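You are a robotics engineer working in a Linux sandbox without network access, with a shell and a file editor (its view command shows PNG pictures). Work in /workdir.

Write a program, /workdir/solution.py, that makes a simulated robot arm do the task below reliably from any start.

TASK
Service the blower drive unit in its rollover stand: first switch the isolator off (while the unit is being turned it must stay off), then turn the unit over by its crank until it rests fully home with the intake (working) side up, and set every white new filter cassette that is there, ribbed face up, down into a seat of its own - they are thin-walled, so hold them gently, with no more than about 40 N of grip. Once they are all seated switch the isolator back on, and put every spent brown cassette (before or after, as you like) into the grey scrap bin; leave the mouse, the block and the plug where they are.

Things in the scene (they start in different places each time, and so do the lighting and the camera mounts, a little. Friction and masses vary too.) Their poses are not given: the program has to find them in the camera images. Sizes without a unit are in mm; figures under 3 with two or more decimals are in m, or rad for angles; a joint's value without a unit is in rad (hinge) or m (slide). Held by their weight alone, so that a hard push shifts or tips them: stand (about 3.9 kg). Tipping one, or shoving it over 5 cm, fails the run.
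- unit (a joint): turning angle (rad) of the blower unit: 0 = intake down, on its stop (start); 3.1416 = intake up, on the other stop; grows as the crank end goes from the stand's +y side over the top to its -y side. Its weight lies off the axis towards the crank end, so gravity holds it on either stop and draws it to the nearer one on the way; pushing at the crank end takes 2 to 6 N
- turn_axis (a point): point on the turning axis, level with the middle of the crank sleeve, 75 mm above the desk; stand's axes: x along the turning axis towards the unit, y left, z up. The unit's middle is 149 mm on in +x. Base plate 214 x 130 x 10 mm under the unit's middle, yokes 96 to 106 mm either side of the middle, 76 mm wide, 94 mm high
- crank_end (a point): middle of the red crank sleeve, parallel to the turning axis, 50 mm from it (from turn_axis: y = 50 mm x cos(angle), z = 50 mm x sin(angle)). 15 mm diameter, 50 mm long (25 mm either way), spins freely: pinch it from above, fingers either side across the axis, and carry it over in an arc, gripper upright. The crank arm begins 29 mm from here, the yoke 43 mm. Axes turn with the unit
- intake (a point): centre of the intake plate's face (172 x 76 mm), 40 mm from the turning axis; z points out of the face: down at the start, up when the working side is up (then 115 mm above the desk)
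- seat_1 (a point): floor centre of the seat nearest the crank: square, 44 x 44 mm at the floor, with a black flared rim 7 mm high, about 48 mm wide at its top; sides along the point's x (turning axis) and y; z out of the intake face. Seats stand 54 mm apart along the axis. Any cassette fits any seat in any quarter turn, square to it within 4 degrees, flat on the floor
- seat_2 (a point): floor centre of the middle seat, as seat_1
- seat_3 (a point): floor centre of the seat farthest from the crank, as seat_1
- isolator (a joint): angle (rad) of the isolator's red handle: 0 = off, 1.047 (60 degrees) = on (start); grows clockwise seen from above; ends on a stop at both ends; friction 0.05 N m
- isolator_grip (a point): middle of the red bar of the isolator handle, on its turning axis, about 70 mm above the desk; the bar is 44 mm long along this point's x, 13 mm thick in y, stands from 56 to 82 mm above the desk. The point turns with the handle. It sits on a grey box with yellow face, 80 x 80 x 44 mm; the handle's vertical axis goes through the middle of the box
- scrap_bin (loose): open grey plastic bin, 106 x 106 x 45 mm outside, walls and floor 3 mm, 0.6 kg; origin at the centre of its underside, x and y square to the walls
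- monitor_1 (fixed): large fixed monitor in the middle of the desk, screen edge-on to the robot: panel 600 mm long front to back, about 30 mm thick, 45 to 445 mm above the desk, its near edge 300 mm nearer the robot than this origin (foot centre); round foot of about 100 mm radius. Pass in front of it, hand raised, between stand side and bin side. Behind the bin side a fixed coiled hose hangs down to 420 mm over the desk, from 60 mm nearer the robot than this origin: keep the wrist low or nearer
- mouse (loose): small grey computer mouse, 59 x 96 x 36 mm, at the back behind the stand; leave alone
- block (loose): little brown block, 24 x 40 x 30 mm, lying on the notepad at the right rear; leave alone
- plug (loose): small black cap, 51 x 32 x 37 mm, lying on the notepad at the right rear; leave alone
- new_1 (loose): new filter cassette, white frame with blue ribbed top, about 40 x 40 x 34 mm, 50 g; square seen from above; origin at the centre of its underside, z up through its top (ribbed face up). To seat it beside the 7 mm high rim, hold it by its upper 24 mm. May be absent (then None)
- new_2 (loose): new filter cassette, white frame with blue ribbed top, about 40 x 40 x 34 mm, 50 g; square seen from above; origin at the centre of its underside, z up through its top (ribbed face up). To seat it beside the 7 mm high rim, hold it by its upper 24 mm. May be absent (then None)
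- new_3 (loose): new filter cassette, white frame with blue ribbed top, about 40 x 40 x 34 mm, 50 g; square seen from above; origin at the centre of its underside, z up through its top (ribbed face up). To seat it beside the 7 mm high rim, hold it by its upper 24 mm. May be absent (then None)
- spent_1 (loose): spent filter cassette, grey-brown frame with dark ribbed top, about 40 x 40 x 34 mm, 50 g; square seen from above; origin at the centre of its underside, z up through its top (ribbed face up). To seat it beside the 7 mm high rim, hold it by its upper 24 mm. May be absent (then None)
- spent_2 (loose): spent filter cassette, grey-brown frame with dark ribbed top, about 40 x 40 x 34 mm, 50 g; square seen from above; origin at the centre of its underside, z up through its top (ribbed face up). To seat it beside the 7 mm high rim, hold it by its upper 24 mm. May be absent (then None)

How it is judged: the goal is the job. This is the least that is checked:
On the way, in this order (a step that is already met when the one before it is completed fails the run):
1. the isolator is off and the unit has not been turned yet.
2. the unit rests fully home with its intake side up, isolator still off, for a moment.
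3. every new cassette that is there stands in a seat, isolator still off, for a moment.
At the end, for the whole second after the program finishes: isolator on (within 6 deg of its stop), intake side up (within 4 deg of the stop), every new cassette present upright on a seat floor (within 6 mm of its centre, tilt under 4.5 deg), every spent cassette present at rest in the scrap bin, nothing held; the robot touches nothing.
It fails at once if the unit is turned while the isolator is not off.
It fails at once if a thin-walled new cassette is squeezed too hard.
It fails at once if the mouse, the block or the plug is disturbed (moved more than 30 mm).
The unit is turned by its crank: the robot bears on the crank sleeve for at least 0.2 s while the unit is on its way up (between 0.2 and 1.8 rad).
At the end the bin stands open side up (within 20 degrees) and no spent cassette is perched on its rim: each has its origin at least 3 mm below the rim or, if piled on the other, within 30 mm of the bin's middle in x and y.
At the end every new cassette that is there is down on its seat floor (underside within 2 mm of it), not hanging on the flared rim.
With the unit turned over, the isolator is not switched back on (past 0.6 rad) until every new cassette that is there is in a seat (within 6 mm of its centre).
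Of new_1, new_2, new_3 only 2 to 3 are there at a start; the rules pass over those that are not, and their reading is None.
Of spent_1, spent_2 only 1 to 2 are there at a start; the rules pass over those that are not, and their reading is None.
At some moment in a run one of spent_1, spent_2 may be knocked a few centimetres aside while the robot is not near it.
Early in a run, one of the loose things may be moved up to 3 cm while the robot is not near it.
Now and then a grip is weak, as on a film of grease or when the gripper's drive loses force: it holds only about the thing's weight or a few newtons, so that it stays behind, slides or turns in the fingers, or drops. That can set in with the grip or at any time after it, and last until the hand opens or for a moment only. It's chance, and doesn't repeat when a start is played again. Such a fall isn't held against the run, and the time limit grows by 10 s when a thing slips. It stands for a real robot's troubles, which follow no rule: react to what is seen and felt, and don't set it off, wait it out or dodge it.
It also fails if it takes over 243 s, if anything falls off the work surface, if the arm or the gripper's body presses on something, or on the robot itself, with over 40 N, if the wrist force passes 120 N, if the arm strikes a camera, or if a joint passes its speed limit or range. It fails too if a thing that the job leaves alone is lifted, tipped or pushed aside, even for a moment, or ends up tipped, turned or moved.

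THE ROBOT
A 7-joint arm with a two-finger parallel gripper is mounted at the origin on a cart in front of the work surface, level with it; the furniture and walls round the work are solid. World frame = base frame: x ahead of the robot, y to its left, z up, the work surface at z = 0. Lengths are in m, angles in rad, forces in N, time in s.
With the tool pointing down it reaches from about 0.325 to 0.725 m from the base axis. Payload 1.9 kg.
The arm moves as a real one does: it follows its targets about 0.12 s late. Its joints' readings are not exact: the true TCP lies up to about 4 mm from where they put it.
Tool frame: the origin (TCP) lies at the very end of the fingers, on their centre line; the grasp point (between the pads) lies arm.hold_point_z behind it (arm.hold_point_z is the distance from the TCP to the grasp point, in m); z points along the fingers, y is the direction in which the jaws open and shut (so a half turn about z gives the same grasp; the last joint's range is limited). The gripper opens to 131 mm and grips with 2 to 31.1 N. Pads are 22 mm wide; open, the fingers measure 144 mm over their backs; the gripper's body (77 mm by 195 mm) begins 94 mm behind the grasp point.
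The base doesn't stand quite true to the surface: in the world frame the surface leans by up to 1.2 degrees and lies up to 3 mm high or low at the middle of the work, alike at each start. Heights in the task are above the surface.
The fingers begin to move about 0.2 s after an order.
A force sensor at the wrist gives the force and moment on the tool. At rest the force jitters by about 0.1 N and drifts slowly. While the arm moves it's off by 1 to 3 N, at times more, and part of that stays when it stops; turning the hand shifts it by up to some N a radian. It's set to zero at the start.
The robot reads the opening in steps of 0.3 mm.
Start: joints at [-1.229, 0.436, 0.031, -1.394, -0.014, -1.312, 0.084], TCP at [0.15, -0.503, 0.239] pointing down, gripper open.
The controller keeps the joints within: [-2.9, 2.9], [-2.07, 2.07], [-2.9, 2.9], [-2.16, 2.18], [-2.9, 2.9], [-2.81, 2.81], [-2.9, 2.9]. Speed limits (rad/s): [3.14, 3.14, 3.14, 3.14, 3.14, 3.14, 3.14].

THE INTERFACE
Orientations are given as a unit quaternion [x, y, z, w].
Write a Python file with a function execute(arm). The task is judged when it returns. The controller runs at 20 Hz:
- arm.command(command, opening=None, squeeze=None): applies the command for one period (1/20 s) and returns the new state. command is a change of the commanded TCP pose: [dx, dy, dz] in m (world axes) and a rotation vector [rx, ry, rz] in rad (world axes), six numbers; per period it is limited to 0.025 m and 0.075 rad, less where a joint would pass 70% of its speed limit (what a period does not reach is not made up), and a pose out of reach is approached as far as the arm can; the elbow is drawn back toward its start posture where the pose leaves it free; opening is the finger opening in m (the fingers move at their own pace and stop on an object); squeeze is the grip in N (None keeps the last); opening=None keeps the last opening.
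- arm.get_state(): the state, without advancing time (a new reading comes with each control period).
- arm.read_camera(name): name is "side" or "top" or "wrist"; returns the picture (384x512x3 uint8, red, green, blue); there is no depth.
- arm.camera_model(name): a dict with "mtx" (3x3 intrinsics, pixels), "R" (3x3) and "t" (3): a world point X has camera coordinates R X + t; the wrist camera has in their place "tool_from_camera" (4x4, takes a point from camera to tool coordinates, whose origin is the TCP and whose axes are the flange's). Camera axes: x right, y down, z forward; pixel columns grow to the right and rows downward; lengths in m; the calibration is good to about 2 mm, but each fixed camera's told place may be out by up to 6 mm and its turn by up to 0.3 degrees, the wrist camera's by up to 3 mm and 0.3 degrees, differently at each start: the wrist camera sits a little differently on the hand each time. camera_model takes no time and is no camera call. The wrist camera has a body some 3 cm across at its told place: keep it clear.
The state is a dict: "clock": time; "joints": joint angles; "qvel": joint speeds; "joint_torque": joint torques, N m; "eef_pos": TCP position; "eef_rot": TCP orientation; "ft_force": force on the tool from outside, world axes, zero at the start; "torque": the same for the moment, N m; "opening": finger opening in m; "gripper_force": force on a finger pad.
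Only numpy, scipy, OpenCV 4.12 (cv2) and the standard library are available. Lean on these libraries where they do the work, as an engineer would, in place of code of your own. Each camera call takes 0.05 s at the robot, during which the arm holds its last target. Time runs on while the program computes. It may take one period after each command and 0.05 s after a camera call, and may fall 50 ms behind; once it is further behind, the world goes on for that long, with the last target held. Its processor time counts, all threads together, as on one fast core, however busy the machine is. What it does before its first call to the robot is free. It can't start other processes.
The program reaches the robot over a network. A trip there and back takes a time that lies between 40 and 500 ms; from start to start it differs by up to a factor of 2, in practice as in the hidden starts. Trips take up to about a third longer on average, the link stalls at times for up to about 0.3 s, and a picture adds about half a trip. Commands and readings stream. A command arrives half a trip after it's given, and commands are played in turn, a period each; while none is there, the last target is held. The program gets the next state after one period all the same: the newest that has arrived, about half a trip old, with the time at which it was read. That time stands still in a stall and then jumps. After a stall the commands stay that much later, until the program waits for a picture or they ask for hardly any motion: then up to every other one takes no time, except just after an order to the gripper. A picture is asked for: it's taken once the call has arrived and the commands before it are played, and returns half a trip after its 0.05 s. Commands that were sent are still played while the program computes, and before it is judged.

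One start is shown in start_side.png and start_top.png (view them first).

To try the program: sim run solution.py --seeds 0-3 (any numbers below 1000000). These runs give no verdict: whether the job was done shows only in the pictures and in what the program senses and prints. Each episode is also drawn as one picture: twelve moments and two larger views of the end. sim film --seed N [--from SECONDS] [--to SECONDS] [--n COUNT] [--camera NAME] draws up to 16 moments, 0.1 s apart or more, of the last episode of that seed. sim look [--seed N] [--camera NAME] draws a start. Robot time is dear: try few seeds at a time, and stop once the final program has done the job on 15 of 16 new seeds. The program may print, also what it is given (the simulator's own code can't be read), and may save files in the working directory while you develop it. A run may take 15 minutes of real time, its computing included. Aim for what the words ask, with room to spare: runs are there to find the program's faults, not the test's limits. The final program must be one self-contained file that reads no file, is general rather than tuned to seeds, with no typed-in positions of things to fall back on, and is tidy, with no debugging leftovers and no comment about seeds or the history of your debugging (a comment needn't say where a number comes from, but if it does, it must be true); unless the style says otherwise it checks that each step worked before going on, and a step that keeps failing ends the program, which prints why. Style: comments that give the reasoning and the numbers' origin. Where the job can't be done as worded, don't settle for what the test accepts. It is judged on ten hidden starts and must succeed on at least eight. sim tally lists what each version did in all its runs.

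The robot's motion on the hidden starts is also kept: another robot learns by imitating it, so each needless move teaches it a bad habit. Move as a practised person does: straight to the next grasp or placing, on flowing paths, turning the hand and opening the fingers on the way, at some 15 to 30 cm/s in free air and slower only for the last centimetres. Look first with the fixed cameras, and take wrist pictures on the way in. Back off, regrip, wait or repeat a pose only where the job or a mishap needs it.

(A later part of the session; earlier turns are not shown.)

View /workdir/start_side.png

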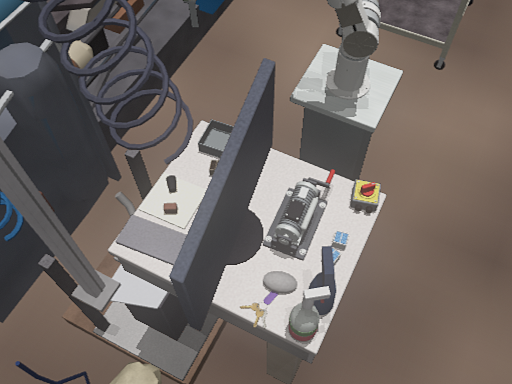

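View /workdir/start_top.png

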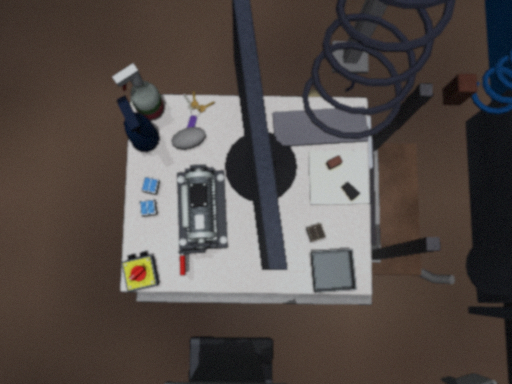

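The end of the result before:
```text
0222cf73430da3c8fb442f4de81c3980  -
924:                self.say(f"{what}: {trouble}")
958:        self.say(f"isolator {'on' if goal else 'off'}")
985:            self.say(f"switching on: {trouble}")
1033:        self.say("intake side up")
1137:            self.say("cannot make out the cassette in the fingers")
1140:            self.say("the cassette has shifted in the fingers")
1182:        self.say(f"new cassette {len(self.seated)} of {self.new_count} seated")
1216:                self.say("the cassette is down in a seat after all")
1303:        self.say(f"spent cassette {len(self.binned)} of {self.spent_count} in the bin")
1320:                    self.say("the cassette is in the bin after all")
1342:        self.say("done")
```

```bash
cd /workdir && sim run solution.py --seeds 200-203
```

```text
seed 200: ran (45.73 s, 0.22 s of it while the program computed)
  peaks (forces smoothed over 0.04 s; joint_speed as a share of its limit): {'wrist_N': 11.26, 'joint_speed': 0.44}
  printed:
      8.1 s  isolator off
     14.6 s  intake side up
     22.7 s  new cassette 1 of 2 seated
     29.6 s  new cassette 2 of 2 seated
     35.1 s  isolator on
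     43.6 s  spent cassette 1 of 1 in the bin
     44.4 s  done
seed 201: ran (54.24 s, 0.27 s of it while the program computed)
  peaks (forces smoothed over 0.04 s; joint_speed as a share of its limit): {'wrist_N': 14.03, 'joint_speed': 0.38}
  printed:
      7.9 s  isolator off
     14.2 s  intake side up
     20.3 s  new cassette 1 of 3 seated
     26.9 s  new cassette 2 of 3 seated
     33.3 s  new cassette 3 of 3 seated
     37.8 s  isolator on
     46.1 s  spent cassette 1 of 2 in the bin
     52.0 s  spent cassette 2 of 2 in the bin
     52.7 s  done
seed 202: ran (54.02 s, 0.21 s of it while the program computed)
  peaks (forces smoothed over 0.04 s; joint_speed as a share of its limit): {'wrist_N': 13.96, 'joint_speed': 0.49}
  printed:
      7.9 s  isolator off
     14.4 s  intake side up
     18.1 s  seating: the cassette slipped out of the fingers
     25.0 s  new cassette 1 of 3 seated
     31.5 s  new cassette 2 of 3 seated
     38.2 s  new cassette 3 of 3 seated
     42.7 s  isolator on
     51.8 s  spent cassette 1 of 1 in the bin
     52.5 s  done
seed 203: ran (54.73 s, 0.28 s of it while the program computed)
  peaks (forces smoothed over 0.04 s; joint_speed as a share of its limit): {'wrist_N': 14.38, 'joint_speed': 0.47}
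  printed:
      7.8 s  isolator off
     14.4 s  intake side up
     20.8 s  new cassette 1 of 3 seated
     27.4 s  new cassette 2 of 3 seated
     33.9 s  new cassette 3 of 3 seated
     38.2 s  isolator on
     47.2 s  spent cassette 1 of 2 in the bin
     52.5 s  spent cassette 2 of 2 in the bin
     53.3 s  done
seed 200 drawn, picture: /workdir/pics/film_47_200.png
seed 201 drawn, picture: /workdir/pics/film_47_201.png
seed 202 drawn, picture: /workdir/pics/film_47_202.png
seed 203 drawn, picture: /workdir/pics/film_47_203.png
4 run
```

View /workdir/pics/film_47_202.png

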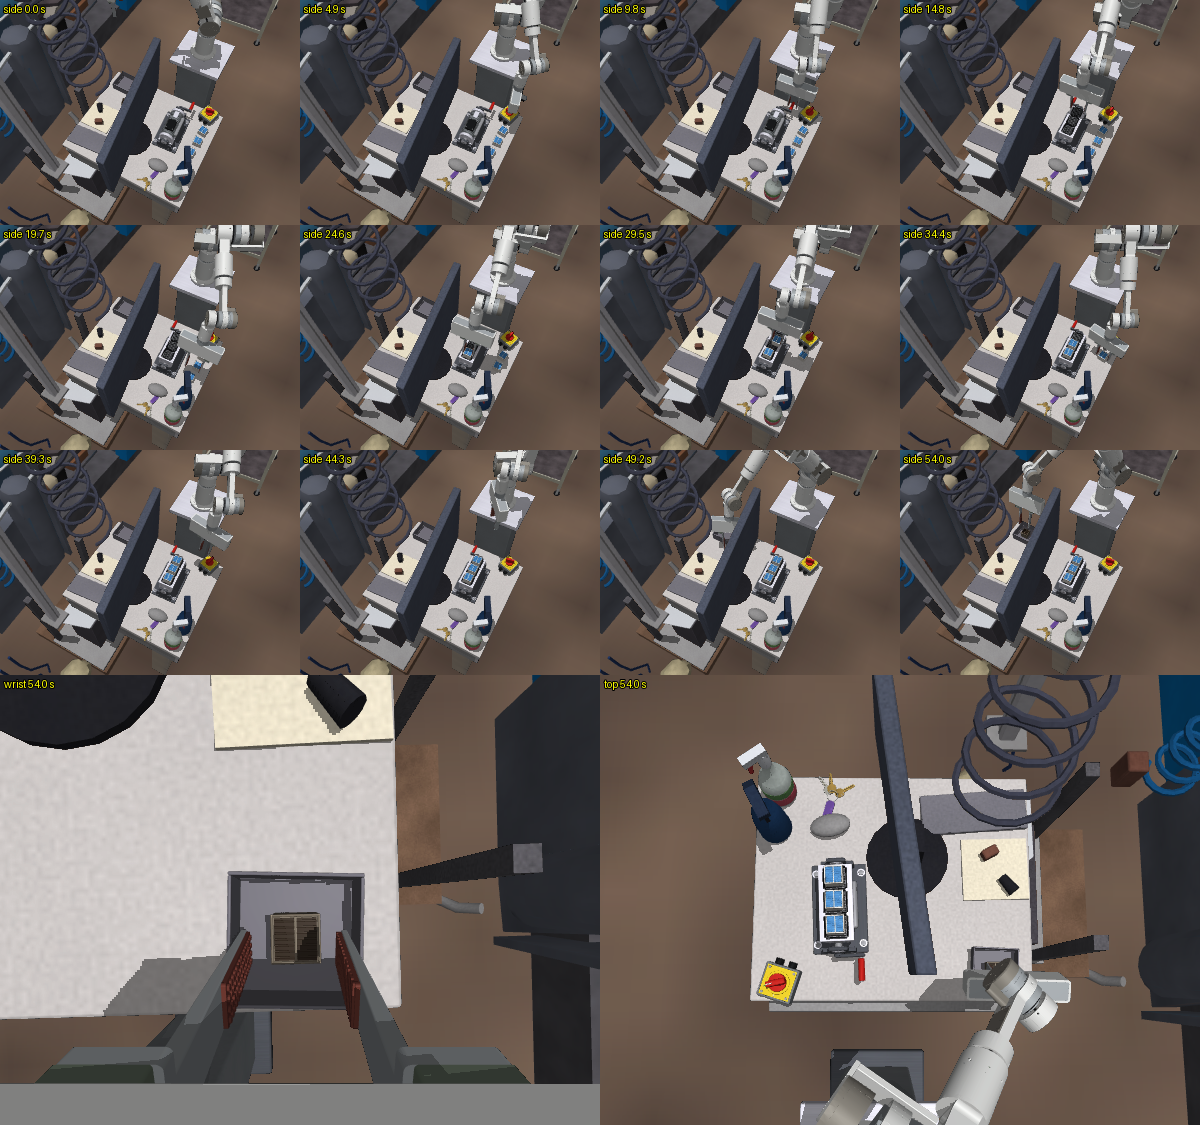

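```bash
cd /workdir && cat > ends.py <<'EOF'
import sys,glob,cv2,numpy as np,os
rows=[]
for s in sys.argv[1:]:
    f=max(glob.glob(f'pics/film_*_{s}.png'),key=os.path.getmtime)
    im=cv2.imread(f)[675:].copy(); cv2.putText(im,s,(120,22),0,.8,(0,255,255),2); rows.append(im)
cv2.imwrite('m.png',np.vstack(rows))
EOF
python3 ends.py 200 201 203; sim run solution.py --seeds 204-207 | grep -v -E "printed|drawn"
```

View /workdir/m.png

```text
seed 204: refused: no start without overlap in 40 draws; the last: stand (stand_c0) and monitor_1 (monitor_1_c1) overlap by 5.7 mm
seed 205: ran (54.91 s, 0.32 s of it while the program computed)
  peaks (forces smoothed over 0.04 s; joint_speed as a share of its limit): {'wrist_N': 11.58, 'joint_speed': 0.38}
      7.7 s  isolator off
     14.1 s  intake side up
     20.4 s  new cassette 1 of 3 seated
     24.3 s  seating: the cassette slipped out of the fingers
     31.4 s  new cassette 2 of 3 seated
     38.3 s  new cassette 3 of 3 seated
     42.7 s  isolator on
     52.6 s  spent cassette 1 of 1 in the bin
     53.3 s  done
seed 206: ran (48.51 s, 0.12 s of it while the program computed)
  peaks (forces smoothed over 0.04 s; joint_speed as a share of its limit): {'wrist_N': 10.13, 'joint_speed': 0.38}
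      7.8 s  isolator off
     14.3 s  intake side up
     20.3 s  new cassette 1 of 3 seated
     27.3 s  new cassette 2 of 3 seated
     33.6 s  new cassette 3 of 3 seated
     38.1 s  isolator on
     46.4 s  spent cassette 1 of 1 in the bin
     47.2 s  done
seed 207: ran (47.68 s, 0.06 s of it while the program computed)
  peaks (forces smoothed over 0.04 s; joint_speed as a share of its limit): {'wrist_N': 10.29, 'joint_speed': 0.37}
      7.6 s  isolator off
     14.1 s  intake side up
     20.6 s  new cassette 1 of 2 seated
     27.4 s  new cassette 2 of 2 seated
     31.9 s  isolator on
     40.3 s  spent cassette 1 of 2 in the bin
     45.5 s  spent cassette 2 of 2 in the bin
     46.3 s  done
4 run; prints shown for 3 of 4 runs
```

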